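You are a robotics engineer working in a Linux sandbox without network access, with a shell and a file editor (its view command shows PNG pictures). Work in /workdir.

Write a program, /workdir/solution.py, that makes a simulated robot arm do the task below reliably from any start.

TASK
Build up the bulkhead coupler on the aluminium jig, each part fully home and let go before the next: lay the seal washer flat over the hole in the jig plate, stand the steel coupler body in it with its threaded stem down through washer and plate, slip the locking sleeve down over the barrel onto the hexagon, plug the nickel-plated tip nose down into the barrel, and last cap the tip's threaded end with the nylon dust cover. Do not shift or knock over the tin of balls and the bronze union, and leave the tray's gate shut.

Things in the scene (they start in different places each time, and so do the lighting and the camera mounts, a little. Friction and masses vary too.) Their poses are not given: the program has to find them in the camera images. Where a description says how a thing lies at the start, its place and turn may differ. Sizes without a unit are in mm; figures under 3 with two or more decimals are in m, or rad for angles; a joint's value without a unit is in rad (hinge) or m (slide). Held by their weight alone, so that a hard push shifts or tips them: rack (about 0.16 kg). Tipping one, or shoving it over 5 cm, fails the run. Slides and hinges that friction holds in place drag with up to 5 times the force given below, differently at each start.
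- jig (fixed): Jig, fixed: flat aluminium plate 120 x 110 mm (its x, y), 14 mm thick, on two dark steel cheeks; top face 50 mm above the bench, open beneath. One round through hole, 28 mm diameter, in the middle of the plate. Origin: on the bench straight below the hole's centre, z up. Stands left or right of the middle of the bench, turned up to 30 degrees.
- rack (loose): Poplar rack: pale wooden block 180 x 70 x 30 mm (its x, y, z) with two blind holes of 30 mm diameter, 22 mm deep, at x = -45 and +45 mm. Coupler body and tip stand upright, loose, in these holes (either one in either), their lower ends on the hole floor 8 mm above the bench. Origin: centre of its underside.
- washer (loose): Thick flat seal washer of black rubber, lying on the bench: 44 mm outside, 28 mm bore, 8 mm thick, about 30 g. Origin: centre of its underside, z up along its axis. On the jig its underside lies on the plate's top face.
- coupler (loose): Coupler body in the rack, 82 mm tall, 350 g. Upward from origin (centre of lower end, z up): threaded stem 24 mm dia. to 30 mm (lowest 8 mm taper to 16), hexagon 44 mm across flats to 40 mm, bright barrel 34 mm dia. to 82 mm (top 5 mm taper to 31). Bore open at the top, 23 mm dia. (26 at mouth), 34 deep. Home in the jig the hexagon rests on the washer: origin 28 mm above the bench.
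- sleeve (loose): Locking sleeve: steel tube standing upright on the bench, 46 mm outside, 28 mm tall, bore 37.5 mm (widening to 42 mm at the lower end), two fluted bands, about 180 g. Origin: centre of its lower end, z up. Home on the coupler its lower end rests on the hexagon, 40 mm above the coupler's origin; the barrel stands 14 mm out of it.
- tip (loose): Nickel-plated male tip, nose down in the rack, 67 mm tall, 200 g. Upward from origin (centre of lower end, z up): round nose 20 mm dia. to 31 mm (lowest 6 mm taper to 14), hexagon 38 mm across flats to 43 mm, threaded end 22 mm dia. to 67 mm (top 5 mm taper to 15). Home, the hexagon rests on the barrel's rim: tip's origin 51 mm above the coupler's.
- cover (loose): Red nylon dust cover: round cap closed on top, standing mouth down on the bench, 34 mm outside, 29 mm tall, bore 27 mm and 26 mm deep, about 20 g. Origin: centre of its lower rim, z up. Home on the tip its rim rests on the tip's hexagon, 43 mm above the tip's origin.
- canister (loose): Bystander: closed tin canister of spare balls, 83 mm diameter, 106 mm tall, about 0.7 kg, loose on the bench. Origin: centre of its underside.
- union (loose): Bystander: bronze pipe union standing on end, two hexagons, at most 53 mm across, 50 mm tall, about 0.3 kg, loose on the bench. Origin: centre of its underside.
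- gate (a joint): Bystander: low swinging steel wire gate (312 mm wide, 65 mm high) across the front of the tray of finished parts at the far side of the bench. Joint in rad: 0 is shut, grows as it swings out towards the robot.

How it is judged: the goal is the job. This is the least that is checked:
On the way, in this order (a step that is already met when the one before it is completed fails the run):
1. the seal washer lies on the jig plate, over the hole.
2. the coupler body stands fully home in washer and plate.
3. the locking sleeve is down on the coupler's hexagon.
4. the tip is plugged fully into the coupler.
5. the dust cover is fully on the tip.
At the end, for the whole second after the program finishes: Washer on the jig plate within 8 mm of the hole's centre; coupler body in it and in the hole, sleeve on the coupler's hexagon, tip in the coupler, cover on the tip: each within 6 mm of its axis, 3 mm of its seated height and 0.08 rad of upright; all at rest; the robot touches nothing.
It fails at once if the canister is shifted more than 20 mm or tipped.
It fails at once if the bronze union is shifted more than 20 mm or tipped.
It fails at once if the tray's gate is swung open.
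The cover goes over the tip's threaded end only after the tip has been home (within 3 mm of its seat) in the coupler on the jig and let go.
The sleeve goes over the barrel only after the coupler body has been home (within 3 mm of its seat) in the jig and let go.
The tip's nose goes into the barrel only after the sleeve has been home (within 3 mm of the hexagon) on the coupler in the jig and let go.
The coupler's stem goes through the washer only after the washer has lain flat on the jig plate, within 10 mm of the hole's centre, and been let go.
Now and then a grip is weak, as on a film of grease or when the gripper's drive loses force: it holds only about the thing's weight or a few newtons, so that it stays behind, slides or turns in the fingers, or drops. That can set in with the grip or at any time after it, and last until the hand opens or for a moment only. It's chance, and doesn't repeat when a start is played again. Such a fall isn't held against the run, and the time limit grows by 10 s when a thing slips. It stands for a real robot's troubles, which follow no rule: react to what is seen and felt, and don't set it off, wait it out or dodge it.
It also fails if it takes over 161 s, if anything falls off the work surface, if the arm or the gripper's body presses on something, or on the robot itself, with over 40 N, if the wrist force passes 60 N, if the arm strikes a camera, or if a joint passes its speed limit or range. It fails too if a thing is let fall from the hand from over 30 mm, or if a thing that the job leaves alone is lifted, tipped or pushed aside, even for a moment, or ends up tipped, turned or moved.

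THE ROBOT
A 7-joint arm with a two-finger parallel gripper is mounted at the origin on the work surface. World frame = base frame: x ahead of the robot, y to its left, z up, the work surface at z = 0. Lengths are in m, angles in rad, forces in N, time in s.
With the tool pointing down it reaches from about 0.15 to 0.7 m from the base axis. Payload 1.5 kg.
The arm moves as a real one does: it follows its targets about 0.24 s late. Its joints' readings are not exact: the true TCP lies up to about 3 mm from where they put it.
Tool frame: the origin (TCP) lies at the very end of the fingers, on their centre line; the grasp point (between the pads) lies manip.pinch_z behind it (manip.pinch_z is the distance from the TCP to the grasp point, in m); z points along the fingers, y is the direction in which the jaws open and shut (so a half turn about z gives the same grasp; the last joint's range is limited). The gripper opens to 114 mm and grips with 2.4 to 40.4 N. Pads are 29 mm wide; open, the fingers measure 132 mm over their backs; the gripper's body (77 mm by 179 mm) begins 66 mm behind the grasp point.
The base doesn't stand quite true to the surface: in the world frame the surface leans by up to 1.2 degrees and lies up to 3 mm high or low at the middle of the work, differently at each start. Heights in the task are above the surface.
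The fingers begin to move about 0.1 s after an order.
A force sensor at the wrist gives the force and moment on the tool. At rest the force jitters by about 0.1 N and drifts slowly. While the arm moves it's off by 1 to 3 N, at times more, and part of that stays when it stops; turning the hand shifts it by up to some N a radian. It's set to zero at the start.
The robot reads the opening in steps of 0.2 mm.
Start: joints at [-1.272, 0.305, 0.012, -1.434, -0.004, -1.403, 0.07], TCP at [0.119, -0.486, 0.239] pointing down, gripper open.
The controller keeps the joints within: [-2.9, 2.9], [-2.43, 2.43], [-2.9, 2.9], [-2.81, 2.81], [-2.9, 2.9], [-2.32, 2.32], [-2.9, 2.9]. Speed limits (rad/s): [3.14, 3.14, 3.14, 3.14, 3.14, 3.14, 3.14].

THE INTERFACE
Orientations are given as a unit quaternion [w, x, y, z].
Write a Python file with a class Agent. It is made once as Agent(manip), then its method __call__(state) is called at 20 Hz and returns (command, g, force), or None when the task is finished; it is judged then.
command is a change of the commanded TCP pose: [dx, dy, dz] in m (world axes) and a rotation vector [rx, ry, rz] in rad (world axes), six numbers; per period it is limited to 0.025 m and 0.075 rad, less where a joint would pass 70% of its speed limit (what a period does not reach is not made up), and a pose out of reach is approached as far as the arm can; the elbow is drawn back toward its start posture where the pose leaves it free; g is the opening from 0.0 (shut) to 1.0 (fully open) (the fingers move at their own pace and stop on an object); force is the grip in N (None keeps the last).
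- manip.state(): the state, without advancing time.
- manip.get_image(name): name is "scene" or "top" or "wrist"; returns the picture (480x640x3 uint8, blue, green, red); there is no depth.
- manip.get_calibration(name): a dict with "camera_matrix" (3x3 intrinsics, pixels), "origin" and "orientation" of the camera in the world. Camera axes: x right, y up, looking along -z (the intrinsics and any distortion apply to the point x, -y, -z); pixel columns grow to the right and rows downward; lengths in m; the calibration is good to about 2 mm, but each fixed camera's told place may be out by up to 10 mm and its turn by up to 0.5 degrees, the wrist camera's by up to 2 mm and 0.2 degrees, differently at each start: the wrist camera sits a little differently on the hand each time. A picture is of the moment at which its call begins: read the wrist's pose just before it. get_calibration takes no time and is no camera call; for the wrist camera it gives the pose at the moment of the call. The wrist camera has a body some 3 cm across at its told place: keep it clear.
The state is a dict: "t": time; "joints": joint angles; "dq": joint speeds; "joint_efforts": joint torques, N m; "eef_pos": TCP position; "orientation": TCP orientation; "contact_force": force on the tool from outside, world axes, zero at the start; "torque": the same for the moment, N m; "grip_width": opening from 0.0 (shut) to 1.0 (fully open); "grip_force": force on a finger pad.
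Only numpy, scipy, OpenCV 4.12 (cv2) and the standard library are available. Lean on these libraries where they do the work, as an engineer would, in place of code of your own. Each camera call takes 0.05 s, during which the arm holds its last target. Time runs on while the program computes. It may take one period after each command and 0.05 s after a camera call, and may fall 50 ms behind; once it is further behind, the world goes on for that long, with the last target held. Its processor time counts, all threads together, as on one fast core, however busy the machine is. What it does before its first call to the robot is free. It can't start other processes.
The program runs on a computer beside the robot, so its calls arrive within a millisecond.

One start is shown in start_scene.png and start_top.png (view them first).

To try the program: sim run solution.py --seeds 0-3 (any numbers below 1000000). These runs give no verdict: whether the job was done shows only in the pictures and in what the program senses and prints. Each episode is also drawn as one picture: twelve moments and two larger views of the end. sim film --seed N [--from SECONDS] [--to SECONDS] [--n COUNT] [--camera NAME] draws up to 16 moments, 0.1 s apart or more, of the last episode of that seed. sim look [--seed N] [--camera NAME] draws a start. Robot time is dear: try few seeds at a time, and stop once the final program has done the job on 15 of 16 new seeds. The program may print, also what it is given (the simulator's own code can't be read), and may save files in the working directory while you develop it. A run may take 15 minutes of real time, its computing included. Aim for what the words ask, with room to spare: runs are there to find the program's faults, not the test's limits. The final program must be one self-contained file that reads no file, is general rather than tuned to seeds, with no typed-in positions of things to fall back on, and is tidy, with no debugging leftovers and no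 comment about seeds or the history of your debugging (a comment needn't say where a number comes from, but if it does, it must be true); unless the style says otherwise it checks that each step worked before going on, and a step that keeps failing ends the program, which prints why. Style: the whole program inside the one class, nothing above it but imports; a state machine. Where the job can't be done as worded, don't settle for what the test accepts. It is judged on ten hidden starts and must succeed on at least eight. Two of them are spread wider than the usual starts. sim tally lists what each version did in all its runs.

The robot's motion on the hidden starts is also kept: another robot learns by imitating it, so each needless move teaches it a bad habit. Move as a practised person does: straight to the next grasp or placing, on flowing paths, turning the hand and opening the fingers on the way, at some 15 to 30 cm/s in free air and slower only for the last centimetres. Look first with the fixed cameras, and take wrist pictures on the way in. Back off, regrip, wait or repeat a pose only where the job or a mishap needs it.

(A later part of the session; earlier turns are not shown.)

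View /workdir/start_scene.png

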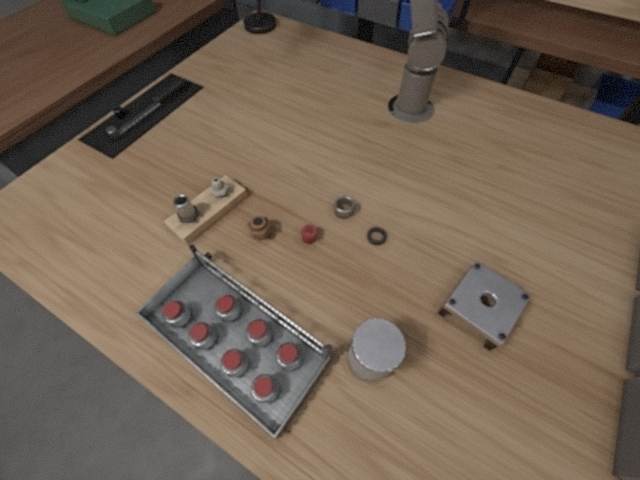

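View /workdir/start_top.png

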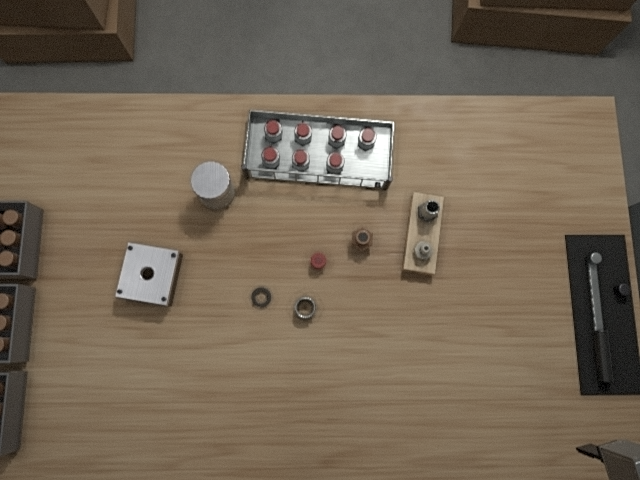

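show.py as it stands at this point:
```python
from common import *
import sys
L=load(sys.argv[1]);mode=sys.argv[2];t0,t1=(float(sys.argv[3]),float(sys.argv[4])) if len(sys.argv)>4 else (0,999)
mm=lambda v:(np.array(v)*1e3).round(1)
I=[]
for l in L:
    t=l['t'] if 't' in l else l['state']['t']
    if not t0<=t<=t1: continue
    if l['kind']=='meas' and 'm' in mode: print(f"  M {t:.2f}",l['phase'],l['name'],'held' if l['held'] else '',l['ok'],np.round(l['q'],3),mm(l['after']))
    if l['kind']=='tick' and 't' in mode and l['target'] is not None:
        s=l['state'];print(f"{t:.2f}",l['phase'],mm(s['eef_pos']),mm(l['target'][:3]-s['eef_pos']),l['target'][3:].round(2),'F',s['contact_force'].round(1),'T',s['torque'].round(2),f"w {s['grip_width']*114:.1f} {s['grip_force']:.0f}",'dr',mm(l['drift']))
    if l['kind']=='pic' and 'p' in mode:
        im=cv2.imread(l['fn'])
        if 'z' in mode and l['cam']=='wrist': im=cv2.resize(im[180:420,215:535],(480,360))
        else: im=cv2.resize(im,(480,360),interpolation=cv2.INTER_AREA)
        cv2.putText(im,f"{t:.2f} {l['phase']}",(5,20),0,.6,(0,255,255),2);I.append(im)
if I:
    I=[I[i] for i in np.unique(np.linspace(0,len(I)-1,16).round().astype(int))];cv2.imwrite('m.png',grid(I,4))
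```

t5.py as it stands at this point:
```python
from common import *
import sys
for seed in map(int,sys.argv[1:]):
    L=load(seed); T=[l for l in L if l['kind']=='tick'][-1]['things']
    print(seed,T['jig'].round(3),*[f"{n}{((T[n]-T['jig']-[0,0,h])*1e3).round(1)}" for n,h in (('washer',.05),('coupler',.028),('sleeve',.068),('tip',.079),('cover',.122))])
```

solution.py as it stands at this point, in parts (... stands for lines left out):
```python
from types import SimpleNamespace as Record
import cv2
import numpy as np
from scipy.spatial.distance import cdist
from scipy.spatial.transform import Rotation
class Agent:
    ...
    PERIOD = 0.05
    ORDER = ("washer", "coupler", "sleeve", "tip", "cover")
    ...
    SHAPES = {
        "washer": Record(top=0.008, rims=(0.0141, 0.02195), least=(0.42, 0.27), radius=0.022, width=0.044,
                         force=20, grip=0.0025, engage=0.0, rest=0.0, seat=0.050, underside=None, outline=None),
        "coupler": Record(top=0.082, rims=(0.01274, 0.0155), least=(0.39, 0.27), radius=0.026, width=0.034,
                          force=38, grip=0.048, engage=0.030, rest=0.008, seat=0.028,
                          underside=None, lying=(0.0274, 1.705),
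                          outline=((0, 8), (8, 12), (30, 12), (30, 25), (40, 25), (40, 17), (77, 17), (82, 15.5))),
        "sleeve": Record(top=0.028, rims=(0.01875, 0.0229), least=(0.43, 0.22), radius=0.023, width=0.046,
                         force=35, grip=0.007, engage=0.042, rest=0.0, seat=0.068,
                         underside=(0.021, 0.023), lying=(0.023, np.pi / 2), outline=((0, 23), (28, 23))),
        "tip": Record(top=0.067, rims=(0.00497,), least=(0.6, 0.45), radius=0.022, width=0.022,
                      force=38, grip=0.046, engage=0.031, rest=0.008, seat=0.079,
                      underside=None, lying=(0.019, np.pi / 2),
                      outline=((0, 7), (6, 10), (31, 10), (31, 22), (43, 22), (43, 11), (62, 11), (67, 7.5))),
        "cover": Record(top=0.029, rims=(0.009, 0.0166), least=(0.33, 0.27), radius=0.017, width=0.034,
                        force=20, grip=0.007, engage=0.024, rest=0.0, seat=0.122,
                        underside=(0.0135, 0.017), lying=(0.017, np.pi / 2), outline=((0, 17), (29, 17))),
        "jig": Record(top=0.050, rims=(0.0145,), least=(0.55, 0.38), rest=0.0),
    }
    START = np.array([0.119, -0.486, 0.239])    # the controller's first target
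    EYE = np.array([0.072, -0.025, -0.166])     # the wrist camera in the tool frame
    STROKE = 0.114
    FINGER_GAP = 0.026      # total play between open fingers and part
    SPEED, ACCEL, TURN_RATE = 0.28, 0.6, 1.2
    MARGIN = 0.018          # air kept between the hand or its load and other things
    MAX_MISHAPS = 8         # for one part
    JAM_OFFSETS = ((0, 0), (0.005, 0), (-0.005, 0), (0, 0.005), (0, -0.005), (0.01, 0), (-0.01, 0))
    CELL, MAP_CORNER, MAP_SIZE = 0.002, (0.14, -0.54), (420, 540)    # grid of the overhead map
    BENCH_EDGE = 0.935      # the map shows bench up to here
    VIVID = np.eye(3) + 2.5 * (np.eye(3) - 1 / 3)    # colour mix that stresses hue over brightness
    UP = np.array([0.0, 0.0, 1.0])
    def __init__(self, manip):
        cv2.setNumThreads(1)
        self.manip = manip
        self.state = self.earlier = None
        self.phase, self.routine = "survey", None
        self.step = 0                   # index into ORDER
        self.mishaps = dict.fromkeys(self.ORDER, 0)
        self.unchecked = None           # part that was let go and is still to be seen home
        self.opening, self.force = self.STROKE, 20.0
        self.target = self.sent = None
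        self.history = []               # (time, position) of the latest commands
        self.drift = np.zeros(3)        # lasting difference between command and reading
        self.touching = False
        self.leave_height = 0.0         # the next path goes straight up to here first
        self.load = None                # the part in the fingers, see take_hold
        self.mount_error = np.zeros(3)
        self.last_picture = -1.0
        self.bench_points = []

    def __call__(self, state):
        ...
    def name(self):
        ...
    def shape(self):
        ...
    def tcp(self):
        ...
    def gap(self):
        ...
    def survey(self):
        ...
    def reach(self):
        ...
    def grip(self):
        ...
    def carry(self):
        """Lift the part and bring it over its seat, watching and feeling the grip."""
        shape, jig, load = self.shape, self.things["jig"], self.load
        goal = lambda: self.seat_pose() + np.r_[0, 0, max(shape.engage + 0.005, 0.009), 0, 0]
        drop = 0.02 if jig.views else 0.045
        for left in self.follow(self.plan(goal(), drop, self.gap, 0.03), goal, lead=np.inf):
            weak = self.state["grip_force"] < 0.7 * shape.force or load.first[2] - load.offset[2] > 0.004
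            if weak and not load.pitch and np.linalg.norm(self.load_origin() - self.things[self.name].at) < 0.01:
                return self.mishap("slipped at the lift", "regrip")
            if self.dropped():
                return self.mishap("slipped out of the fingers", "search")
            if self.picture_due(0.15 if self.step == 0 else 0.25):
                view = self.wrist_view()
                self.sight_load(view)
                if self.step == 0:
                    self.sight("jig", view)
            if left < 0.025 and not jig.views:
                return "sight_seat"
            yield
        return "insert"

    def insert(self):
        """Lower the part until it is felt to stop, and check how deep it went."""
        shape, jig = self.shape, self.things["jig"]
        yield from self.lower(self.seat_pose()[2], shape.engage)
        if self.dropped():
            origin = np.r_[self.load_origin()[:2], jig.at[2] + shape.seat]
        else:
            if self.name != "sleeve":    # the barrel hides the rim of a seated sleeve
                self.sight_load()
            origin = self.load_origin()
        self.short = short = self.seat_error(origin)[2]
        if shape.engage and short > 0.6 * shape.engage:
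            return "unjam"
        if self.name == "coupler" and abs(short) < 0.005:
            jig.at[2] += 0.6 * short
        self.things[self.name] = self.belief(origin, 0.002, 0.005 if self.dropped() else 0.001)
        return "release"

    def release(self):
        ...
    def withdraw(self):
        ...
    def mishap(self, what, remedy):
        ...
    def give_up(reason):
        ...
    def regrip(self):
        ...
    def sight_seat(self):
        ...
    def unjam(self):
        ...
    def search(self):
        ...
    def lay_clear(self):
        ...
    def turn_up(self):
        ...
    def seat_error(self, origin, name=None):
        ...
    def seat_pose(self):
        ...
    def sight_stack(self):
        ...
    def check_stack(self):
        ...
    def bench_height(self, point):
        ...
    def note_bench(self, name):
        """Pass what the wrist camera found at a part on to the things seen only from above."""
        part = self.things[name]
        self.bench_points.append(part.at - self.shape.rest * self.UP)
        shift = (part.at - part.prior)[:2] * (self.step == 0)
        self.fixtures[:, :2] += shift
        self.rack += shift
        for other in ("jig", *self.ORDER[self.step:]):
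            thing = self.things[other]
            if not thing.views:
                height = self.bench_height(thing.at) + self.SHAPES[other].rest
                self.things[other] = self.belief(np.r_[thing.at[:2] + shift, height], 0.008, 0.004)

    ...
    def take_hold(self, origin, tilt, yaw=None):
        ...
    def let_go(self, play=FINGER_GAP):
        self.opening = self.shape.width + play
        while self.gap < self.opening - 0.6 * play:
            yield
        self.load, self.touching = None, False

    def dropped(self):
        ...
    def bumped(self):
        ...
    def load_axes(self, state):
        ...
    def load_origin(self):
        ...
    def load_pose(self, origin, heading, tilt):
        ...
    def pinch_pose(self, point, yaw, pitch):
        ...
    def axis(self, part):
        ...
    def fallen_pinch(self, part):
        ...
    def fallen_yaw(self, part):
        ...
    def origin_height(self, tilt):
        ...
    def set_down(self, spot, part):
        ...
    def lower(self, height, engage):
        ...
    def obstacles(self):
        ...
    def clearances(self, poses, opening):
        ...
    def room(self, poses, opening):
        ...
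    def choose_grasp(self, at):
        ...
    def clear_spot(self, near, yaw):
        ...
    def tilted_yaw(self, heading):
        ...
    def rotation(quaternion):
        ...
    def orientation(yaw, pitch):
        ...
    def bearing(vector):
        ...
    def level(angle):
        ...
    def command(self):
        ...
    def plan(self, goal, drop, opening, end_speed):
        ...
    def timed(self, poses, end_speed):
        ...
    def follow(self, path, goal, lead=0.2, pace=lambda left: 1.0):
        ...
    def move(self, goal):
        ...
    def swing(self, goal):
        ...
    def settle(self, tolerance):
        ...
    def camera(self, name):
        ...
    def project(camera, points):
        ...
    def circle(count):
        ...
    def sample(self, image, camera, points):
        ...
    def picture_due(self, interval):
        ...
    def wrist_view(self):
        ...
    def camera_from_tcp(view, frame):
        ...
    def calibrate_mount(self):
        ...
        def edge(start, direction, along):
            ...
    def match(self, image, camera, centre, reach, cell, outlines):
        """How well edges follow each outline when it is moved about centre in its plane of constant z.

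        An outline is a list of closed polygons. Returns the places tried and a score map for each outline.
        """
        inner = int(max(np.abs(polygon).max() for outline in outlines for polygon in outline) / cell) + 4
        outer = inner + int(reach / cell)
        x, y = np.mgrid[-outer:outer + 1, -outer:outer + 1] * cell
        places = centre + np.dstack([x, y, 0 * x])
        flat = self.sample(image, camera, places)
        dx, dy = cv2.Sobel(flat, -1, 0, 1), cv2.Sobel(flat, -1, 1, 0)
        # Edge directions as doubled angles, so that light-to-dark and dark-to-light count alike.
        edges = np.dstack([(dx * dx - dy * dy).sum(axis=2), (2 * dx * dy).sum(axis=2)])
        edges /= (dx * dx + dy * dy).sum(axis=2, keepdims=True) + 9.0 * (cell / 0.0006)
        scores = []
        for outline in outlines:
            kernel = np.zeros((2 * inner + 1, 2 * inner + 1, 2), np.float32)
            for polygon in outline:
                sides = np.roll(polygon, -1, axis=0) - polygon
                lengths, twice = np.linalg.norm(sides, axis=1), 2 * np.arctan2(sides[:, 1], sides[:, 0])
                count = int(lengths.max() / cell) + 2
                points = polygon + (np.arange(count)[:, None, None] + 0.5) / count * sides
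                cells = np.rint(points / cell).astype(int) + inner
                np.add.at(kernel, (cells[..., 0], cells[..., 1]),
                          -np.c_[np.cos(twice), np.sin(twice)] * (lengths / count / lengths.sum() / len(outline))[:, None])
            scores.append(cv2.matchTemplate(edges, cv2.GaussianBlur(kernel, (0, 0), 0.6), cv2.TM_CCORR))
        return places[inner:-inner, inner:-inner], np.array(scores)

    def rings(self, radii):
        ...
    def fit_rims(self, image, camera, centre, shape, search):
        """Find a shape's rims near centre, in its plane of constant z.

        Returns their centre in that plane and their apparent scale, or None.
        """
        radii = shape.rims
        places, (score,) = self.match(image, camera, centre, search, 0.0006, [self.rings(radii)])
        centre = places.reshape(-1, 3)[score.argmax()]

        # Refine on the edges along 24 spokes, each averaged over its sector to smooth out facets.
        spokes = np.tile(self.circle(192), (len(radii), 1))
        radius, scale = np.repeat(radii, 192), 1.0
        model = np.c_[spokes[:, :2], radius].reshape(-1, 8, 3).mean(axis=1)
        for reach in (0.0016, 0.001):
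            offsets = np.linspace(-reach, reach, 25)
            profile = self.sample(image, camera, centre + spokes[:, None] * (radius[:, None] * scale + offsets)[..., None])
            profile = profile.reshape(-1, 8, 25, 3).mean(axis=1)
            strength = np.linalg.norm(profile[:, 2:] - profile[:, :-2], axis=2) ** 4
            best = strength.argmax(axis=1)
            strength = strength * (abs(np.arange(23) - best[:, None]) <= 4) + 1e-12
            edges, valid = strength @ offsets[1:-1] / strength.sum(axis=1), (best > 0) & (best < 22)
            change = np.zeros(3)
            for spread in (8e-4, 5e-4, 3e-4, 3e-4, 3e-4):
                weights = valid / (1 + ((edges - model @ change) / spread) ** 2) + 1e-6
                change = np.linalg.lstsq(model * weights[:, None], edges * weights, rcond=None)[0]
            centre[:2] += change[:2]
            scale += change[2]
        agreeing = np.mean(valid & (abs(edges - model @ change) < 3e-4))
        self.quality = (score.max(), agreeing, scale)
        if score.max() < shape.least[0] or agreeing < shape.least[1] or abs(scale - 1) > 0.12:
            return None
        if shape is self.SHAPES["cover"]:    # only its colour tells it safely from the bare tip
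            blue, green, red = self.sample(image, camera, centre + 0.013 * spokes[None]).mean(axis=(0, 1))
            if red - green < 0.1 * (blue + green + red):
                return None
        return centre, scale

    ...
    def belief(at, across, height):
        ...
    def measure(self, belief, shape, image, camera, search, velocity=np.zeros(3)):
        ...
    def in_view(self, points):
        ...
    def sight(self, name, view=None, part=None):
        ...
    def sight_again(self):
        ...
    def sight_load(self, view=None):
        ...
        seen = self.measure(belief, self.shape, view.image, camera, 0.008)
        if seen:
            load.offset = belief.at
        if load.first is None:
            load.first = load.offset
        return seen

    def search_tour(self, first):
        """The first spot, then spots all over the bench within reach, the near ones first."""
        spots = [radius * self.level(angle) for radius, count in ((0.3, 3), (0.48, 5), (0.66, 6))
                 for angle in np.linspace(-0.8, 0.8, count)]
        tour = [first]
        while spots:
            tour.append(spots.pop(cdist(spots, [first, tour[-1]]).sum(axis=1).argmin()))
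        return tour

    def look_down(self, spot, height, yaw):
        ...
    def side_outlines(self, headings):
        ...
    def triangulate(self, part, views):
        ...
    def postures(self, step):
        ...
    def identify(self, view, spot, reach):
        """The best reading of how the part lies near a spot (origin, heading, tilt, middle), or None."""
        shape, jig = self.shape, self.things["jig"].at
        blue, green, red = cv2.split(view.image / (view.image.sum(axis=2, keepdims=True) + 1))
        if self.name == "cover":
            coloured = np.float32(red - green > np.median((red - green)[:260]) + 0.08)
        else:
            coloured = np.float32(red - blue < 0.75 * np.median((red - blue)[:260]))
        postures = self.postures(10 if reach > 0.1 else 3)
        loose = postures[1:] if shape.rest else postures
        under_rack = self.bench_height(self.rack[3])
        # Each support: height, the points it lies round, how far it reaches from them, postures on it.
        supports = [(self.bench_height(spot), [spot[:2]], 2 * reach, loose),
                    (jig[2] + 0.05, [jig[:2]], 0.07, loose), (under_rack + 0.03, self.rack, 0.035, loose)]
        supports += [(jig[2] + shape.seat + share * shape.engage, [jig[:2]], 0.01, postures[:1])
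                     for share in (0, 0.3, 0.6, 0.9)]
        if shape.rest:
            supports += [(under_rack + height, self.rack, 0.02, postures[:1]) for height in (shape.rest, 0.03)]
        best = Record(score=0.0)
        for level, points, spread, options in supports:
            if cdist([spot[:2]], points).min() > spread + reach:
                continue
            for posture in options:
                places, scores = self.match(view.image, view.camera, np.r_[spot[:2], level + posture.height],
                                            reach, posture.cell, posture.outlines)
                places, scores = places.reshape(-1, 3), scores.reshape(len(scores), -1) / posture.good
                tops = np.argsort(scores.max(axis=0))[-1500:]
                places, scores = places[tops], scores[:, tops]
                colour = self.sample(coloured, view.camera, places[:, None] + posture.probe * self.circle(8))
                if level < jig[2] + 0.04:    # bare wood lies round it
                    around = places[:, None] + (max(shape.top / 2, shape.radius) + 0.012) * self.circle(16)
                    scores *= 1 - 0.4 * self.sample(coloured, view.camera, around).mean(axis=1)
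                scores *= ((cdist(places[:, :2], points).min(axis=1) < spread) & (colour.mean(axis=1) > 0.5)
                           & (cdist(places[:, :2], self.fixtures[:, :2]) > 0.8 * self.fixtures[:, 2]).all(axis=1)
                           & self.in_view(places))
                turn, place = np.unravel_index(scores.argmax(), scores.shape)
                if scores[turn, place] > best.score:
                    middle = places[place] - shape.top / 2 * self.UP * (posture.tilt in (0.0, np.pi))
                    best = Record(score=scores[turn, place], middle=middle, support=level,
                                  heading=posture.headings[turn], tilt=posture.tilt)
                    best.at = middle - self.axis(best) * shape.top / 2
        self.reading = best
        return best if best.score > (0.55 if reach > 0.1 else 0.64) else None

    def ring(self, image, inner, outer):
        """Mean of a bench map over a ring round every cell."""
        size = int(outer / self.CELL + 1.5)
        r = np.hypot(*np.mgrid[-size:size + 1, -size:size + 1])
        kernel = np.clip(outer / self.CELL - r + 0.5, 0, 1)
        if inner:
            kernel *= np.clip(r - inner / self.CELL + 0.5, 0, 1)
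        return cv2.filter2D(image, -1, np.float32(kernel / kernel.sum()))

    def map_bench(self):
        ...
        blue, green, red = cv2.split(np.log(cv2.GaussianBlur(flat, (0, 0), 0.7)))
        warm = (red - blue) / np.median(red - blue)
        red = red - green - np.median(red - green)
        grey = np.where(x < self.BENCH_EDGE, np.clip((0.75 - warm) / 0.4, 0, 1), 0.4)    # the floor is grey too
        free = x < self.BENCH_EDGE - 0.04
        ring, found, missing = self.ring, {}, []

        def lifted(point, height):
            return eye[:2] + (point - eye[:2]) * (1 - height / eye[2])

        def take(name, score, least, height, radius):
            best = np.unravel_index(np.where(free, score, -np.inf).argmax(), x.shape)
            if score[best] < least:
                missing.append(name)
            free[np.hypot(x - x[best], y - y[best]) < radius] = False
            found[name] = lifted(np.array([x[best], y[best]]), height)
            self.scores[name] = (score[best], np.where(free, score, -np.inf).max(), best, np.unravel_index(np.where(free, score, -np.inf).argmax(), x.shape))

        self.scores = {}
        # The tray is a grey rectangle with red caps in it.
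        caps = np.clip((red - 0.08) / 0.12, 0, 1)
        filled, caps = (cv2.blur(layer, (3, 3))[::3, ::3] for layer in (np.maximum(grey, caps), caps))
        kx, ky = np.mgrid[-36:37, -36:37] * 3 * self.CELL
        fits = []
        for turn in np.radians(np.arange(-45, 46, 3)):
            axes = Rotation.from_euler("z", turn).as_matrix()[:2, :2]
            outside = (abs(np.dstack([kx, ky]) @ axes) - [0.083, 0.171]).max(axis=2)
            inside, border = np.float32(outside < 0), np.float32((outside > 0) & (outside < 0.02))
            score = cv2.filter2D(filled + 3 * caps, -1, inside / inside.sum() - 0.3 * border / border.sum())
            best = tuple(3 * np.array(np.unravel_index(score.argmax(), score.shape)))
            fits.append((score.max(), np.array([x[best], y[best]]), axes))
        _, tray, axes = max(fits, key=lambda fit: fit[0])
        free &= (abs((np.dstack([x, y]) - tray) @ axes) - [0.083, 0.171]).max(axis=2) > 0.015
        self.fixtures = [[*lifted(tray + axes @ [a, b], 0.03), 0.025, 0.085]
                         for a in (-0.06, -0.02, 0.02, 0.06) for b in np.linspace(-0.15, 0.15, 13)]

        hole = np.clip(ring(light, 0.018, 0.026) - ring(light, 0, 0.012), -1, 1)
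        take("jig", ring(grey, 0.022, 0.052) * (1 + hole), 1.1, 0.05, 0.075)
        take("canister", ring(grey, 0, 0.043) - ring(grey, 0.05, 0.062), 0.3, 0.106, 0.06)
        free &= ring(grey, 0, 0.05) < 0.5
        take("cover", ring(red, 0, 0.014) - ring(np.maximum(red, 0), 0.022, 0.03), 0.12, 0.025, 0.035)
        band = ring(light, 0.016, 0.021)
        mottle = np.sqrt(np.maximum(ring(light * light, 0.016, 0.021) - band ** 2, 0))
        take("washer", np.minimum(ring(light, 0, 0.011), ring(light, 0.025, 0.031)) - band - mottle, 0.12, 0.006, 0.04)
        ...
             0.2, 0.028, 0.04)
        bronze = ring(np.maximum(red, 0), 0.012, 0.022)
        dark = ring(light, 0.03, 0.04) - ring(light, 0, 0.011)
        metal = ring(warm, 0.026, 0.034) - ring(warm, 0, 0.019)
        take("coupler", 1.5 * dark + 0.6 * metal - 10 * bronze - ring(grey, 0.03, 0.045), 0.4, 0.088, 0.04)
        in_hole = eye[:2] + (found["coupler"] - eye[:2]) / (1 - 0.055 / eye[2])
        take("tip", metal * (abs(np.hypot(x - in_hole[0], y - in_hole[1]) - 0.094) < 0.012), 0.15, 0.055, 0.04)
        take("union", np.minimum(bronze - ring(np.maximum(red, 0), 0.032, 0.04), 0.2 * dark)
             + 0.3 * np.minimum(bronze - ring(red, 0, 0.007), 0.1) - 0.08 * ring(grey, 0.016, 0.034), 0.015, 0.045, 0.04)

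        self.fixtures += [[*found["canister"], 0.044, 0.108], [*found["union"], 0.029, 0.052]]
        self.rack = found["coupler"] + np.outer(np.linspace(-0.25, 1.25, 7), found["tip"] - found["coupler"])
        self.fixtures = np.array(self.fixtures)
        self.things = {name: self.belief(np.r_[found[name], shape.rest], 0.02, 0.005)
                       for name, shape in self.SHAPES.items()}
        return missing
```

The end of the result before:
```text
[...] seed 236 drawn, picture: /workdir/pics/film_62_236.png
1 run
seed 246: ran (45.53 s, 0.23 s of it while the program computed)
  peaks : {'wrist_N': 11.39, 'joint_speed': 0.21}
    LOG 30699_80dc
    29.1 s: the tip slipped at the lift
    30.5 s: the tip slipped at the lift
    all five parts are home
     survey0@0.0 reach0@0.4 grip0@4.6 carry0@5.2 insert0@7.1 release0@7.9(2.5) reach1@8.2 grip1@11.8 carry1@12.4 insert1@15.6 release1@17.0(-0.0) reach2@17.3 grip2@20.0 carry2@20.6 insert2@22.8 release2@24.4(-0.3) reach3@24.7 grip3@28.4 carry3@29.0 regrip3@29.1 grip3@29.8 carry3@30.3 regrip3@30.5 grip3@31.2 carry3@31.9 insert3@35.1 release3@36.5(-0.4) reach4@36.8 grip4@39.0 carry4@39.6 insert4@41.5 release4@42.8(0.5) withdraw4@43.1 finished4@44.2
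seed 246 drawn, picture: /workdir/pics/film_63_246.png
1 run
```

```bash
cd /workdir && python3 show.py 210 t 29.8 30.4 | cut -c1-22,60-150; echo; python3 show.py 234 t 4.0 4.6| cut -c1-22,60-150;echo; python3 show.py 236 t 38.0 38.7| cut -c1-22,60-150; echo; python3 show.py 246 t 28.8 32.3| cut -c1-22,60-150; python3 t5.py 210 217 234 235 236 246; python3 show.py 234 m 5.5 9.6 | grep -v held
```

```text
29.84 grip [577.7 217. ] F [-0.3  0.1  0.4] T [0.01 0.   0.  ] w 30.3 0 dr [ 0.2  0.3 -0.5]
29.89 grip [577.7 217. ] F [-0.5  0.3  0.2] T [0.02 0.01 0.01] w 24.7 0 dr [ 0.2  0.3 -0.4]
29.94 grip [577.6 217. ] F [-0.4  0.3  0.3] T [ 0.01 -0.    0.  ] w 20.8 38 dr [ 0.2  0.4 -0.4]
29.99 carry [577.6 217  ] F [-0.3  0.1  1. ] T [0.02 0.   0.01] w 20.8 38 dr [ 0.2  0.4 -0.4]
30.09 carry [577.6 217  ] F [-0.3  0.2  1.4] T [0.03 0.   0.01] w 20.8 38 dr [ 0.2  0.4 -0.4]
30.14 regrip [577.3 21] F [-0.5  0.   0.6] T [-0.    0.01  0.02] w 21.2 12 dr [ 0.2  0.4 -0.4]
30.19 regrip [577.3 21] F [-0.2  0.   0.4] T [ 0.01 -0.    0.01] w 21.5 6 dr [ 0.2  0.4 -0.4]
30.24 regrip [577.2 21] F [ 0.  -0.1  0.1] T [ 0.02 -0.05  0.01] w 21.5 5 dr [ 0.2  0.4 -0.5]
30.29 regrip [576.6 21] F [-0.7 -0.1  0.4] T [0.01 0.02 0.01] w 24.0 0 dr [ 0.1  0.3 -0.6]
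30.34 regrip [576.2 21.  ] F [-0.5 -0.   0.5] T [-0.01  0.    0.01] w 28.5 0 dr [ 0.1  0.3 -0.7]
30.39 regrip [576.1 21] F [-0.3  0.3  0.3] T [ 0.01 -0.01  0.  ] w 33.7 0 dr [ 0.   0.3 -0.7]

4.03 grip [434.6 -63.1] F [ 0.1 -0.   0.4] T [0.01 0.   0.  ] w 57.8 0 dr [ 0.6  0.2 -0. ]
4.08 grip [434.2 -63.1] F [-0.5 -0.1  0.4] T [ 0.   -0.01  0.  ] w 52.3 0 dr [ 0.5  0.2 -0.1]
4.13 grip [433.6 -63. ] F [-0.7 -0.  -0.2] T [ 0.01  0.03 -0.01] w 46.7 0 dr [ 0.4  0.2 -0.1]
4.18 grip [433.8 -63. ] F [-0.8  0.1 -0.2] T [0.01 0.   0.01] w 42.8 20 dr [ 0.3  0.2 -0.2]
4.23 carry [434.2 -63. ] F [-0.2 -0.  -0.3] T [ 0.01 -0.    0.  ] w 42.7 20 dr [ 0.2  0.2 -0.2]
4.33 carry [435.  -63. ] F [-0.3  0.3 -0.2] T [ 0.01 -0.   -0.01] w 42.7 20 dr [ 0.2  0.3 -0.2]
4.38 regrip [435.3 -63  ] F [-0.6  0.4  0.1] T [-0.    0.01  0.  ] w 42.5 12 dr [ 0.2  0.3 -0.2]
4.43 regrip [435.7 -63  ] F [-0.1  0.2 -0.2] T [ 0.03 -0.02  0.01] w 42.7 10 dr [ 0.1  0.3 -0.3]
4.48 regrip [435.6 -63  ] F [-0.4  0.3 -0. ] T [ 0.02  0.02 -0.  ] w 42.7 10 dr [ 0.1  0.3 -0.3]
4.53 regrip [435.9 -63  ] F [-0.4  0.2  0.4] T [ 0.01  0.   -0.  ] w 45.2 0 dr [ 0.1  0.3 -0.4]
4.58 regrip [435.9 -63  ] F [-0.3  0.2  0.3] T [ 0.01 -0.01 -0.01] w 49.7 0 dr [ 0.1  0.3 -0.4]

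38.02 grip [523.4  88. ] F [-0.4  0.3 -0. ] T [ 0.02 -0.04 -0.  ] w 53.0 0 dr [ 0.1  0.3 -0.6]
38.08 grip [523.4  88. ] F [-0.4  0.2  0. ] T [ 0.   -0.03  0.02] w 47.8 0 dr [ 0.1  0.3 -0.5]
38.12 grip [523.4  88. ] F [-0.5  0.2  0.3] T [ 0.01 -0.02  0.01] w 42.3 0 dr [ 0.2  0.3 -0.5]
38.17 grip [523.4  88. ] F [-0.5  0.1  0.2] T [ 0.02 -0.03 -0.02] w 36.7 0 dr [ 0.2  0.3 -0.5]
38.23 grip [523.4  88. ] F [-0.4  0.1  0.4] T [ 0.01 -0.   -0.01] w 33.2 20 dr [ 0.2  0.3 -0.5]
38.27 carry [523.4  88  ] F [-0.3  0.2  0.9] T [ 0.03 -0.03 -0.  ] w 33.2 20 dr [ 0.2  0.3 -0.5]
38.38 carry [523.4  88  ] F [-0.3  0.4  1.4] T [ 0.06 -0.04 -0.  ] w 33.2 20 dr [ 0.2  0.3 -0.5]
38.42 carry [523.4  88  ] F [-0.1  0.2  1.2] T [ 0.05 -0.06 -0.01] w 33.2 20 dr [ 0.2  0.3 -0.5]
38.48 carry [523.3  88  ] F [0.5 0.3 0.6] T [ 0.04 -0.1  -0.  ] w 33.2 20 dr [ 0.2  0.3 -0.5]
38.52 regrip [521.5  8] F [-0.1  0.8 -0.6] T [ 0.02 -0.05  0.01] w 33.2 11 dr [ 0.1  0.3 -0.5]
38.58 regrip [519.1  8.  ] F [ 0.1  0.7 -1.4] T [0.02 0.01 0.  ] w 33.5 2 dr [-0.   0.3 -0.6]
38.62 regrip [518.   8.  ] F [-0.8  0.4  1.3] T [-0.02  0.06  0.02] w 33.7 2 dr [-0.2  0.3 -0.8]
38.67 regrip [520.3  8.  ] F [-1.1 -0.2  0.4] T [-0.03 -0.02 -0.01] w 36.2 0 dr [-0.3  0.2 -1. ]

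28.82 grip [ 571.2 -36  ] F [-0.3 -1.1  0.2] T [ 0.05 -0.01 -0.02] w 30.3 0 dr [ 0.1  0.3 -0.5]
28.88 grip [ 571.2 -36  ] F [-0.2 -0.9  0.4] T [ 0.05 -0.01 -0.02] w 24.7 0 dr [ 0.1  0.3 -0.5]
28.93 grip [ 571.2 -36  ] F [-0.2 -0.9  0.8] T [ 0.06 -0.   -0.03] w 20.8 38 dr [ 0.1  0.3 -0.5]
28.98 carry [ 571.2 -3.  ] F [-0.2 -0.8  1.6] T [ 0.06  0.01 -0.02] w 20.8 38 dr [ 0.1  0.3 -0.5]
29.07 carry [ 571.2 -3.  ] F [-0.6 -0.6  2.9] T [ 0.11  0.06 -0.03] w 20.8 38 dr [ 0.1  0.3 -0.5]
29.12 regrip [ 571.3 -0.  ] F [-0.3 -0.7  2.6] T [ 0.08  0.02 -0.02] w 21.0 25 dr [ 0.1  0.3 -0.5]
29.18 regrip [ 571.3 -0.  ] F [-0.2 -0.8  1.9] T [ 0.04  0.01 -0.01] w 21.2 17 dr [ 0.1  0.3 -0.5]
29.23 regrip [ 571.2 -0.  ] F [ 0.  -0.7  1.8] T [ 0.04 -0.02 -0.02] w 21.2 17 dr [ 0.1  0.3 -0.6]
29.27 regrip [ 571.2 -0.  ] F [-0.3 -0.9  0.3] T [ 0.03 -0.   -0.02] w 23.7 0 dr [ 0.1  0.3 -0.7]
29.32 regrip [ 571.  -0.  ] F [ 0.  -0.8  0.5] T [ 0.05  0.   -0.02] w 28.2 0 dr [ 0.1  0.4 -0.8]
29.38 regrip [ 570.8 -0.  ] F [ 0.1 -1.   0.2] T [ 0.04 -0.   -0.02] w 33.5 0 dr [ 0.1  0.4 -0.9]
29.43 regrip [ 570.5 -0.  ] F [-0.1 -1.1 -0.2] T [ 0.05  0.01 -0.02] w 39.0 0 dr [ 0.1  0.4 -1. ]
29.52 regrip [ 570.5 -0.  ] F [-0.1 -1.   0.3] T [ 0.05 -0.02 -0.02] w 46.7 0 dr [ 0.1  0.4 -1.1]
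29.62 regrip [ 570.5 -0.  ] F [ 0.1 -0.9  0.2] T [ 0.04  0.   -0.02] w 47.8 0 dr [ 0.1  0.4 -1.1]
29.73 regrip [ 570.7 -0.  ] F [-0.1 -1.   0.1] T [ 0.03  0.01 -0.  ] w 48.0 0 dr [ 0.1  0.4 -1.2]
29.82 grip [ 570.9 -36  ] F [-0.1 -0.7  0.3] T [ 0.04  0.01 -0.02] w 48.0 0 dr [ 0.   0.4 -1.2]
29.88 grip [ 571.  -36  ] F [ 0.  -1.   0.1] T [ 0.03  0.   -0.03] w 48.0 0 dr [ 0.   0.4 -1.2]
29.93 grip [ 571.  -36  ] F [ 0.2 -0.6 -0.2] T [ 0.03 -0.   -0.03] w 48.0 0 dr [ 0.   0.4 -1.2]
29.98 grip [ 571.1 -36  ] F [ 0.2 -0.8 -0.2] T [ 0.06  0.   -0.02] w 45.5 0 dr [ 0.1  0.4 -1.2]
30.02 grip [ 571.1 -36  ] F [ 0.1 -0.7  0.3] T [ 0.03  0.01 -0.01] w 41.0 0 dr [ 0.1  0.4 -1.1]
30.07 grip [ 571.1 -36  ] F [-0.1 -0.5  0.3] T [ 0.04  0.01 -0.01] w 35.8 0 dr [ 0.1  0.4 -1.1]
30.12 grip [ 571.1 -36  ] F [ 0.1 -0.5  0.4] T [ 0.05  0.01 -0.02] w 30.3 0 dr [ 0.1  0.4 -1.1]
30.18 grip [ 571.  -36  ] F [ 0.1 -0.6  0.3] T [ 0.03  0.   -0.  ] w 24.7 0 dr [ 0.1  0.4 -1.1]
30.23 grip [ 571.1 -36  ] F [ 0.1 -0.5  0.2] T [ 0.05 -0.02 -0.01] w 20.8 38 dr [ 0.1  0.4 -1. ]
30.27 carry [ 571.1 -3.  ] F [ 0.2 -0.7  0.2] T [ 0.02 -0.02 -0.02] w 20.8 38 dr [ 0.1  0.4 -1. ]
30.38 carry [ 571.1 -3.  ] F [ 0.1 -0.7  0.1] T [ 0.05 -0.02 -0.02] w 20.8 38 dr [ 0.1  0.4 -1. ]
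30.43 carry [ 571.1 -3.  ] F [ 0.2 -0.8 -0.3] T [ 0.02 -0.01 -0.02] w 20.8 31 dr [ 0.1  0.4 -1. ]
30.48 regrip [ 571.1 -0.  ] F [-0.  -0.9 -1.7] T [ 0.02  0.02 -0.02] w 21.0 25 dr [ 0.1  0.4 -1. ]
30.52 regrip [ 570.8 -0.  ] F [ 0.5 -1.  -2.5] T [ 0.03 -0.01 -0.03] w 21.0 25 dr [ 0.1  0.4 -1. ]
30.57 regrip [ 570.2 -0.  ] F [ 0.1 -1.2 -1.5] T [ 0.04  0.01 -0.03] w 21.0 25 dr [ 0.1  0.5 -1.1]
30.62 regrip [ 569.3 -0.  ] F [ 0.1 -0.8  0.7] T [ 0.04 -0.01 -0.02] w 23.5 0 dr [ 0.   0.5 -1.2]
30.68 regrip [ 568.6 -0.  ] F [-0.5 -0.5  0.4] T [ 0.07  0.07 -0.02] w 28.0 0 dr [-0.   0.6 -1.2]
30.73 regrip [ 569.5 -0.  ] F [ 0.4 -0.4  0.1] T [ 0.05 -0.   -0.02] w 33.3 0 dr [-0.1  0.6 -1.2]
30.77 regrip [ 570.4 -0.  ] F [ 0.2 -0.9  0.7] T [ 0.03  0.   -0.02] w 38.8 0 dr [-0.1  0.6 -1.2]
30.88 regrip [ 570.8 -0.  ] F [ 0.  -0.9  0.3] T [ 0.05  0.01 -0.02] w 46.7 0 dr [-0.1  0.6 -1.1]
30.98 regrip [ 571.1 -0.  ] F [ 0.5 -0.8  0.7] T [ 0.03  0.01 -0.01] w 47.8 0 dr [-0.1  0.6 -1. ]
31.07 regrip [ 571.4 -0.  ] F [ 0.1 -0.4  0.2] T [ 0.05  0.01 -0.02] w 48.0 0 dr [-0.   0.6 -0.9]
31.18 regrip [ 571.5 -0.  ] F [-0.1 -0.9  0.1] T [ 0.06  0.02 -0.01] w 48.0 0 dr [-0.   0.5 -0.8]
31.23 grip [ 571.8 -36  ] F [ 0.1 -0.9  0.4] T [ 0.04 -0.01 -0.01] w 48.0 0 dr [ 0.   0.5 -0.7]
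31.27 grip [ 572.  -36  ] F [-0.1 -1.   0.3] T [ 0.05  0.   -0.02] w 48.0 0 dr [ 0.   0.5 -0.6]
31.32 grip [ 572.2 -36  ] F [-0.  -1.4  0.6] T [ 0.03 -0.01 -0.02] w 48.0 0 dr [ 0.1  0.5 -0.5]
31.38 grip [ 571.8 -36  ] F [ 0.4 -0.7  0.6] T [ 0.04 -0.01 -0.02] w 48.0 0 dr [ 0.2  0.4 -0.4]
31.43 grip [ 571.1 -36  ] F [-0.7 -0.4  0.5] T [ 0.06  0.01 -0.03] w 48.0 0 dr [ 0.2  0.4 -0.3]
31.48 grip [ 570.7 -36  ] F [-0.3 -0.1  0.3] T [ 0.04 -0.01 -0.02] w 48.0 0 dr [ 0.2  0.4 -0.3]
31.52 grip [ 570.2 -36  ] F [-0.3 -0.7  0.6] T [ 0.07  0.02 -0.02] w 48.0 0 dr [ 0.3  0.4 -0.3]
31.57 grip [ 570.  -36  ] F [-0.2 -0.7  0.1] T [ 0.03 -0.01 -0.02] w 45.5 0 dr [ 0.3  0.4 -0.3]
31.62 grip [ 569.7 -36  ] F [-0.3 -1.   0.2] T [ 0.06  0.01 -0.02] w 41.0 0 dr [ 0.3  0.4 -0.3]
31.68 grip [ 569.5 -36  ] F [ 0.1 -0.9  0.3] T [ 0.05  0.01 -0.02] w 35.8 0 dr [ 0.3  0.4 -0.4]
31.73 grip [ 569.3 -36  ] F [-0.2 -0.9  0.1] T [ 0.04  0.01 -0.03] w 30.3 0 dr [ 0.3  0.4 -0.4]
31.77 grip [ 569.3 -36 F [-0.1 -1.   0. ] T [ 0.04 -0.   -0.01] w 24.7 0 dr [ 0.3  0.4 -0.4]
31.82 grip [ 569.3 -36  ] F [-0.1 -1.   0.6] T [ 0.04 -0.01 -0.02] w 21.0 38 dr [ 0.3  0.4 -0.5]
31.88 carry [ 569.3 -3.  ] F [ 0.  -0.9  1. ] T [ 0.04 -0.   -0.02] w 20.8 38 dr [ 0.3  0.4 -0.5]
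31.98 carry [ 569.3 -3.  ] F [-0.1 -0.9  1.7] T [ 0.06 -0.   -0.03] w 20.8 38 dr [ 0.3  0.4 -0.5]
32.02 carry [ 569.3 -3.  ] F [-0.1 -1.   1.8] T [ 0.06 -0.01 -0.02] w 20.8 38 dr [ 0.3  0.4 -0.6]
32.08 carry [ 569.3 -3.  ] F [-0.1 -1.3 -0.2] T [ 0.03  0.   -0.03] w 20.8 38 dr [ 0.3  0.4 -0.6]
32.12 carry [ 569.3 -3.  ] F [-0.1 -1.3 -2.8] T [ 0.03 -0.   -0.01] w 20.8 38 dr [ 0.3  0.4 -0.7]
32.23 carry [ 566.4 -3.  ] F [-0.3 -0.2 -2.3] T [ 0.05 -0.02 -0.01] w 20.8 38 dr [ 0.3  0.4 -0.7]
32.27 carry [ 566.  -3.  ] F [-0.8 -0.8 -2.9] T [ 0.05  0.04 -0.03] w 20.8 38 dr [ 0.2  0.4 -0.7]
210 [ 0.511 -0.319  0.005] washer[ 0.9  0.1 -0. ] coupler[ 0.3  0.1 -0.2] sleeve[ 0.5  0.1 -1. ] tip[ 0.5  0.1 -0.6] cover[ 0.6  0.1 -0.2]
217 [0.579 0.224 0.001] washer[ 1.2 -0.  -0. ] coupler[1.1 0.1 0.3] sleeve[ 1.8  0.1 -0.7] tip[ 1.9 -0.   0.8] cover[ 2.5 -0.   0.2]
234 [0.626 0.283 0.01 ] washer[ 0.8  0.4 -0.1] coupler[ 0.3 -0.3  0.1] sleeve[ 0.6 -0.3  1.6] tip[ 0.5 -0.6  0.6] cover[ 0.7 -0.4 -1.1]
235 [ 0.444 -0.19   0.003] washer[ 1.4 -2.1  0.6] coupler[ 1.2 -0.4 -0.1] sleeve[ 2.  -0.8  1.2] tip[ 2.1 -0.8 -0.6] cover[ 3.1 -1.2  0.3]
236 [ 0.586 -0.289  0.001] washer[0.4 0.2 0.1] coupler[ 0.5  0.1 -0.5] sleeve[ 1.   0.2 -0.8] tip[ 0.4  0.2 -0.9] cover[ 0.8  0.4 -0.5]
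246 [0.501 0.18  0.002] washer[1.  0.7 0. ] coupler[ 0.7  0.  -0. ] sleeve[ 1.1  0.1 -0.3] tip[ 1.2 -0.2 -0.4] cover[1.7 0.  0.7]
  M 6.93 carry jig  False [0.427 0.375 0.95 ] [623.3 277.9   0.7]
  M 7.08 carry jig  True [0.864 0.417 0.994] [626.4 286.3   0.8]
  M 7.23 carry jig  True [0.889 0.5   1.001] [626.4 285.7   0.9]
  M 7.38 carry jig  True [0.907 0.667 1.015] [626.2 284.5   1.9]
  M 7.53 carry jig  True [0.92  0.625 1.022] [625.9 283.2   3.2]
  M 8.98 reach washer  True [0.831 0.646 1.006] [626.7 283.5  59.6]
  M 9.13 reach washer  True [0.819 0.646 1.007] [626.7 283.6  59.8]
  M 9.28 reach washer  True [0.839 0.625 1.004] [626.7 283.6  59.8]
  M 9.43 reach washer  True [0.825 0.667 1.007] [626.7 283.6  59.8]
```

```bash
cd /workdir && python3 - <<'E'
s=open('solution.py').read()
def rep(a,b):
    global s
    assert s.count(a)==1,(s.count(a),a)
    s=s.replace(a,b)
rep("self.things[self.name].at) < 0.01:","self.things[self.name].at) < 0.004:")
rep('''                self.things[other] = self.belief(np.r_[thing.at[:2] + shift, height], 0.008, 0.004)''',
'''                doubt = 0.002 + 0.011 * cdist([thing.at], self.bench_points).min()
                self.things[other] = self.belief(np.r_[thing.at[:2] + shift, height], 0.008, doubt)''')
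rep('''        self.opening = self.shape.width + play
        while self.gap < self.opening - 0.6 * play:
''','''        """Open the fingers until they are clear of the part."""
        self.opening, deadline = self.shape.width + play, self.state["t"] + 1.5
        while self.gap < self.opening - 0.6 * play and self.state["t"] < deadline:
''')
rep('''        self.bench_points = []
''','''        self.things = {}                # belief about each part and the jig
        self.fixtures = None            # cylinders [x, y, radius, top] round tray, canister and union
        self.rack = None                # points along the rack's centre line
        self.bench_points = []          # measured points of the bench
        self.jig_yaw = 0.0
        self.fallen = None              # how a dropped part lies, see identify
''')
rep('''                np.add.at(kernel, (cells[..., 0], cells[..., 1]),
                          -np.c_[np.cos(twice), np.sin(twice)] * (lengths / count / lengths.sum() / len(outline))[:, None])
''','''                shares = lengths / (count * lengths.sum() * len(outline))
                np.add.at(kernel, (cells[..., 0], cells[..., 1]), -(shares * [np.cos(twice), np.sin(twice)]).T)
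''')
rep('''            profile = self.sample(image, camera, centre + spokes[:, None] * (radius[:, None] * scale + offsets)[..., None])
            profile = profile.reshape(-1, 8, 25, 3).mean(axis=1)
''','''            points = centre + spokes[:, None] * (radius[:, None] * scale + offsets)[..., None]
            profile = self.sample(image, camera, points).reshape(-1, 8, 25, 3).mean(axis=1)
''')
rep('''        take("union", np.minimum(bronze - ring(np.maximum(red, 0), 0.032, 0.04), 0.2 * dark)
             + 0.3 * np.minimum(bronze - ring(red, 0, 0.007), 0.1) - 0.08 * ring(grey, 0.016, 0.034), 0.015, 0.045, 0.04)
''','''        body = np.minimum(bronze - ring(np.maximum(red, 0), 0.032, 0.04), 0.2 * dark)
        core = np.minimum(bronze - ring(red, 0, 0.007), 0.1)
        take("union", body + 0.3 * core - 0.08 * ring(grey, 0.016, 0.034), 0.015, 0.045, 0.04)
''')
rep('''        self.fixtures = [[*lifted(tray + axes @ [a, b], 0.03), 0.025, 0.085]
                         for a in (-0.06, -0.02, 0.02, 0.06) for b in np.linspace(-0.15, 0.15, 13)]

''','''        fixtures = [[*lifted(tray + axes @ [a, b], 0.03), 0.025, 0.085]
                    for a in (-0.06, -0.02, 0.02, 0.06) for b in np.linspace(-0.15, 0.15, 13)]

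        # The round things are told by brightness and colour in rings about their centres, the plainest first.
''')
rep('''        self.fixtures += [[*found["canister"], 0.044, 0.108], [*found["union"], 0.029, 0.052]]
''','''        self.fixtures = np.array(fixtures + [[*found["canister"], 0.044, 0.108], [*found["union"], 0.029, 0.052]])
''')
rep('''        self.fixtures = np.array(self.fixtures)
''','')
rep('''        def lifted(point, height):
''','''        def lifted(point, height):
            """Where a thing of this height stands that shows at this point of the map."""
''')
rep('''        def take(name, score, least, height, radius):
''','''        def take(name, score, least, height, radius):
            """Put the named thing at the best free cell and mark its surroundings as taken."""
''')
rep('''    def ring(self, image, inner, outer):''','''    # ------------------------------------------------------------------ the overhead map

    def ring(self, image, inner, outer):''')
rep('''    def search_tour(self, first):''','''    # ------------------------------------------------------------------ finding a dropped part

    def search_tour(self, first):''')
open('hooks.py','w').write(s)
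rep("        self.quality = (score.max(), agreeing, scale)\n","")
rep("self.short = short =","short =")
rep("        self.reading = best\n","")
rep("        self.scores = {}\n","")
import re
s,n=re.subn(r"            self\.scores\[name\].*\n","",s); assert n==1
open('solution.py','w').write(s)
E
awk 'length>120{print FILENAME":"FNR}' solution.py; python3 -m pyflakes solution.py 2>&1 | head; grep -n "seed\|debug\|open(\|print(" solution.py; wc -l solution.py; sed -n '/def map_bench/,$p' solution.py
```

```text
235:        print("all five parts are home")
245:        print(f"{self.state['t']:.1f} s: the {self.name} {what}")
250:        print("stopped:", reason)
284:        print(f"{self.state['t']:.1f} s: the {self.name} stands on the rim")
1110 solution.py
    def map_bench(self):
        """Locate all things in the top picture, rectified onto the bench; returns the names not found."""
        camera = self.camera("top")
        eye = camera[2]
        x, y = np.mgrid[:self.MAP_SIZE[0], :self.MAP_SIZE[1]] * self.CELL + np.reshape(self.MAP_CORNER, (2, 1, 1))
        flat = self.sample(self.manip.get_image("top"), camera, np.dstack([x, y, 0 * x])).astype(np.float32) + 4
        light = np.log(flat.mean(axis=2))
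        blue, green, red = cv2.split(np.log(cv2.GaussianBlur(flat, (0, 0), 0.7)))
        warm = (red - blue) / np.median(red - blue)
        red = red - green - np.median(red - green)
        grey = np.where(x < self.BENCH_EDGE, np.clip((0.75 - warm) / 0.4, 0, 1), 0.4)    # the floor is grey too
        free = x < self.BENCH_EDGE - 0.04
        ring, found, missing = self.ring, {}, []

        def lifted(point, height):
            """Where a thing of this height stands that shows at this point of the map."""
            return eye[:2] + (point - eye[:2]) * (1 - height / eye[2])

        def take(name, score, least, height, radius):
            """Put the named thing at the best free cell and mark its surroundings as taken."""
            best = np.unravel_index(np.where(free, score, -np.inf).argmax(), x.shape)
            if score[best] < least:
                missing.append(name)
            free[np.hypot(x - x[best], y - y[best]) < radius] = False
            found[name] = lifted(np.array([x[best], y[best]]), height)

        # The tray is a grey rectangle with red caps in it.
        caps = np.clip((red - 0.08) / 0.12, 0, 1)
        filled, caps = (cv2.blur(layer, (3, 3))[::3, ::3] for layer in (np.maximum(grey, caps), caps))
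        kx, ky = np.mgrid[-36:37, -36:37] * 3 * self.CELL
        fits = []
        for turn in np.radians(np.arange(-45, 46, 3)):
            axes = Rotation.from_euler("z", turn).as_matrix()[:2, :2]
            outside = (abs(np.dstack([kx, ky]) @ axes) - [0.083, 0.171]).max(axis=2)
            inside, border = np.float32(outside < 0), np.float32((outside > 0) & (outside < 0.02))
            score = cv2.filter2D(filled + 3 * caps, -1, inside / inside.sum() - 0.3 * border / border.sum())
            best = tuple(3 * np.array(np.unravel_index(score.argmax(), score.shape)))
            fits.append((score.max(), np.array([x[best], y[best]]), axes))
        _, tray, axes = max(fits, key=lambda fit: fit[0])
        free &= (abs((np.dstack([x, y]) - tray) @ axes) - [0.083, 0.171]).max(axis=2) > 0.015
        fixtures = [[*lifted(tray + axes @ [a, b], 0.03), 0.025, 0.085]
                    for a in (-0.06, -0.02, 0.02, 0.06) for b in np.linspace(-0.15, 0.15, 13)]

        # The round things are told by brightness and colour in rings about their centres, the plainest first.
        hole = np.clip(ring(light, 0.018, 0.026) - ring(light, 0, 0.012), -1, 1)
        take("jig", ring(grey, 0.022, 0.052) * (1 + hole), 1.1, 0.05, 0.075)
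        take("canister", ring(grey, 0, 0.043) - ring(grey, 0.05, 0.062), 0.3, 0.106, 0.06)
        free &= ring(grey, 0, 0.05) < 0.5
        take("cover", ring(red, 0, 0.014) - ring(np.maximum(red, 0), 0.022, 0.03), 0.12, 0.025, 0.035)
        band = ring(light, 0.016, 0.021)
        mottle = np.sqrt(np.maximum(ring(light * light, 0.016, 0.021) - band ** 2, 0))
        take("washer", np.minimum(ring(light, 0, 0.011), ring(light, 0.025, 0.031)) - band - mottle, 0.12, 0.006, 0.04)
        take("sleeve", np.minimum(ring(warm, 0, 0.013), ring(warm, 0.029, 0.035)) - ring(warm, 0.019, 0.024),
             0.2, 0.028, 0.04)
        bronze = ring(np.maximum(red, 0), 0.012, 0.022)
        dark = ring(light, 0.03, 0.04) - ring(light, 0, 0.011)
        metal = ring(warm, 0.026, 0.034) - ring(warm, 0, 0.019)
        take("coupler", 1.5 * dark + 0.6 * metal - 10 * bronze - ring(grey, 0.03, 0.045), 0.4, 0.088, 0.04)
        in_hole = eye[:2] + (found["coupler"] - eye[:2]) / (1 - 0.055 / eye[2])
        take("tip", metal * (abs(np.hypot(x - in_hole[0], y - in_hole[1]) - 0.094) < 0.012), 0.15, 0.055, 0.04)
        body = np.minimum(bronze - ring(np.maximum(red, 0), 0.032, 0.04), 0.2 * dark)
        core = np.minimum(bronze - ring(red, 0, 0.007), 0.1)
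        take("union", body + 0.3 * core - 0.08 * ring(grey, 0.016, 0.034), 0.015, 0.045, 0.04)

        self.fixtures = np.array(fixtures + [[*found["canister"], 0.044, 0.108], [*found["union"], 0.029, 0.052]])
        self.rack = found["coupler"] + np.outer(np.linspace(-0.25, 1.25, 7), found["tip"] - found["coupler"])
        self.things = {name: self.belief(np.r_[found[name], shape.rest], 0.02, 0.005)
                       for name, shape in self.SHAPES.items()}
        return missing
```

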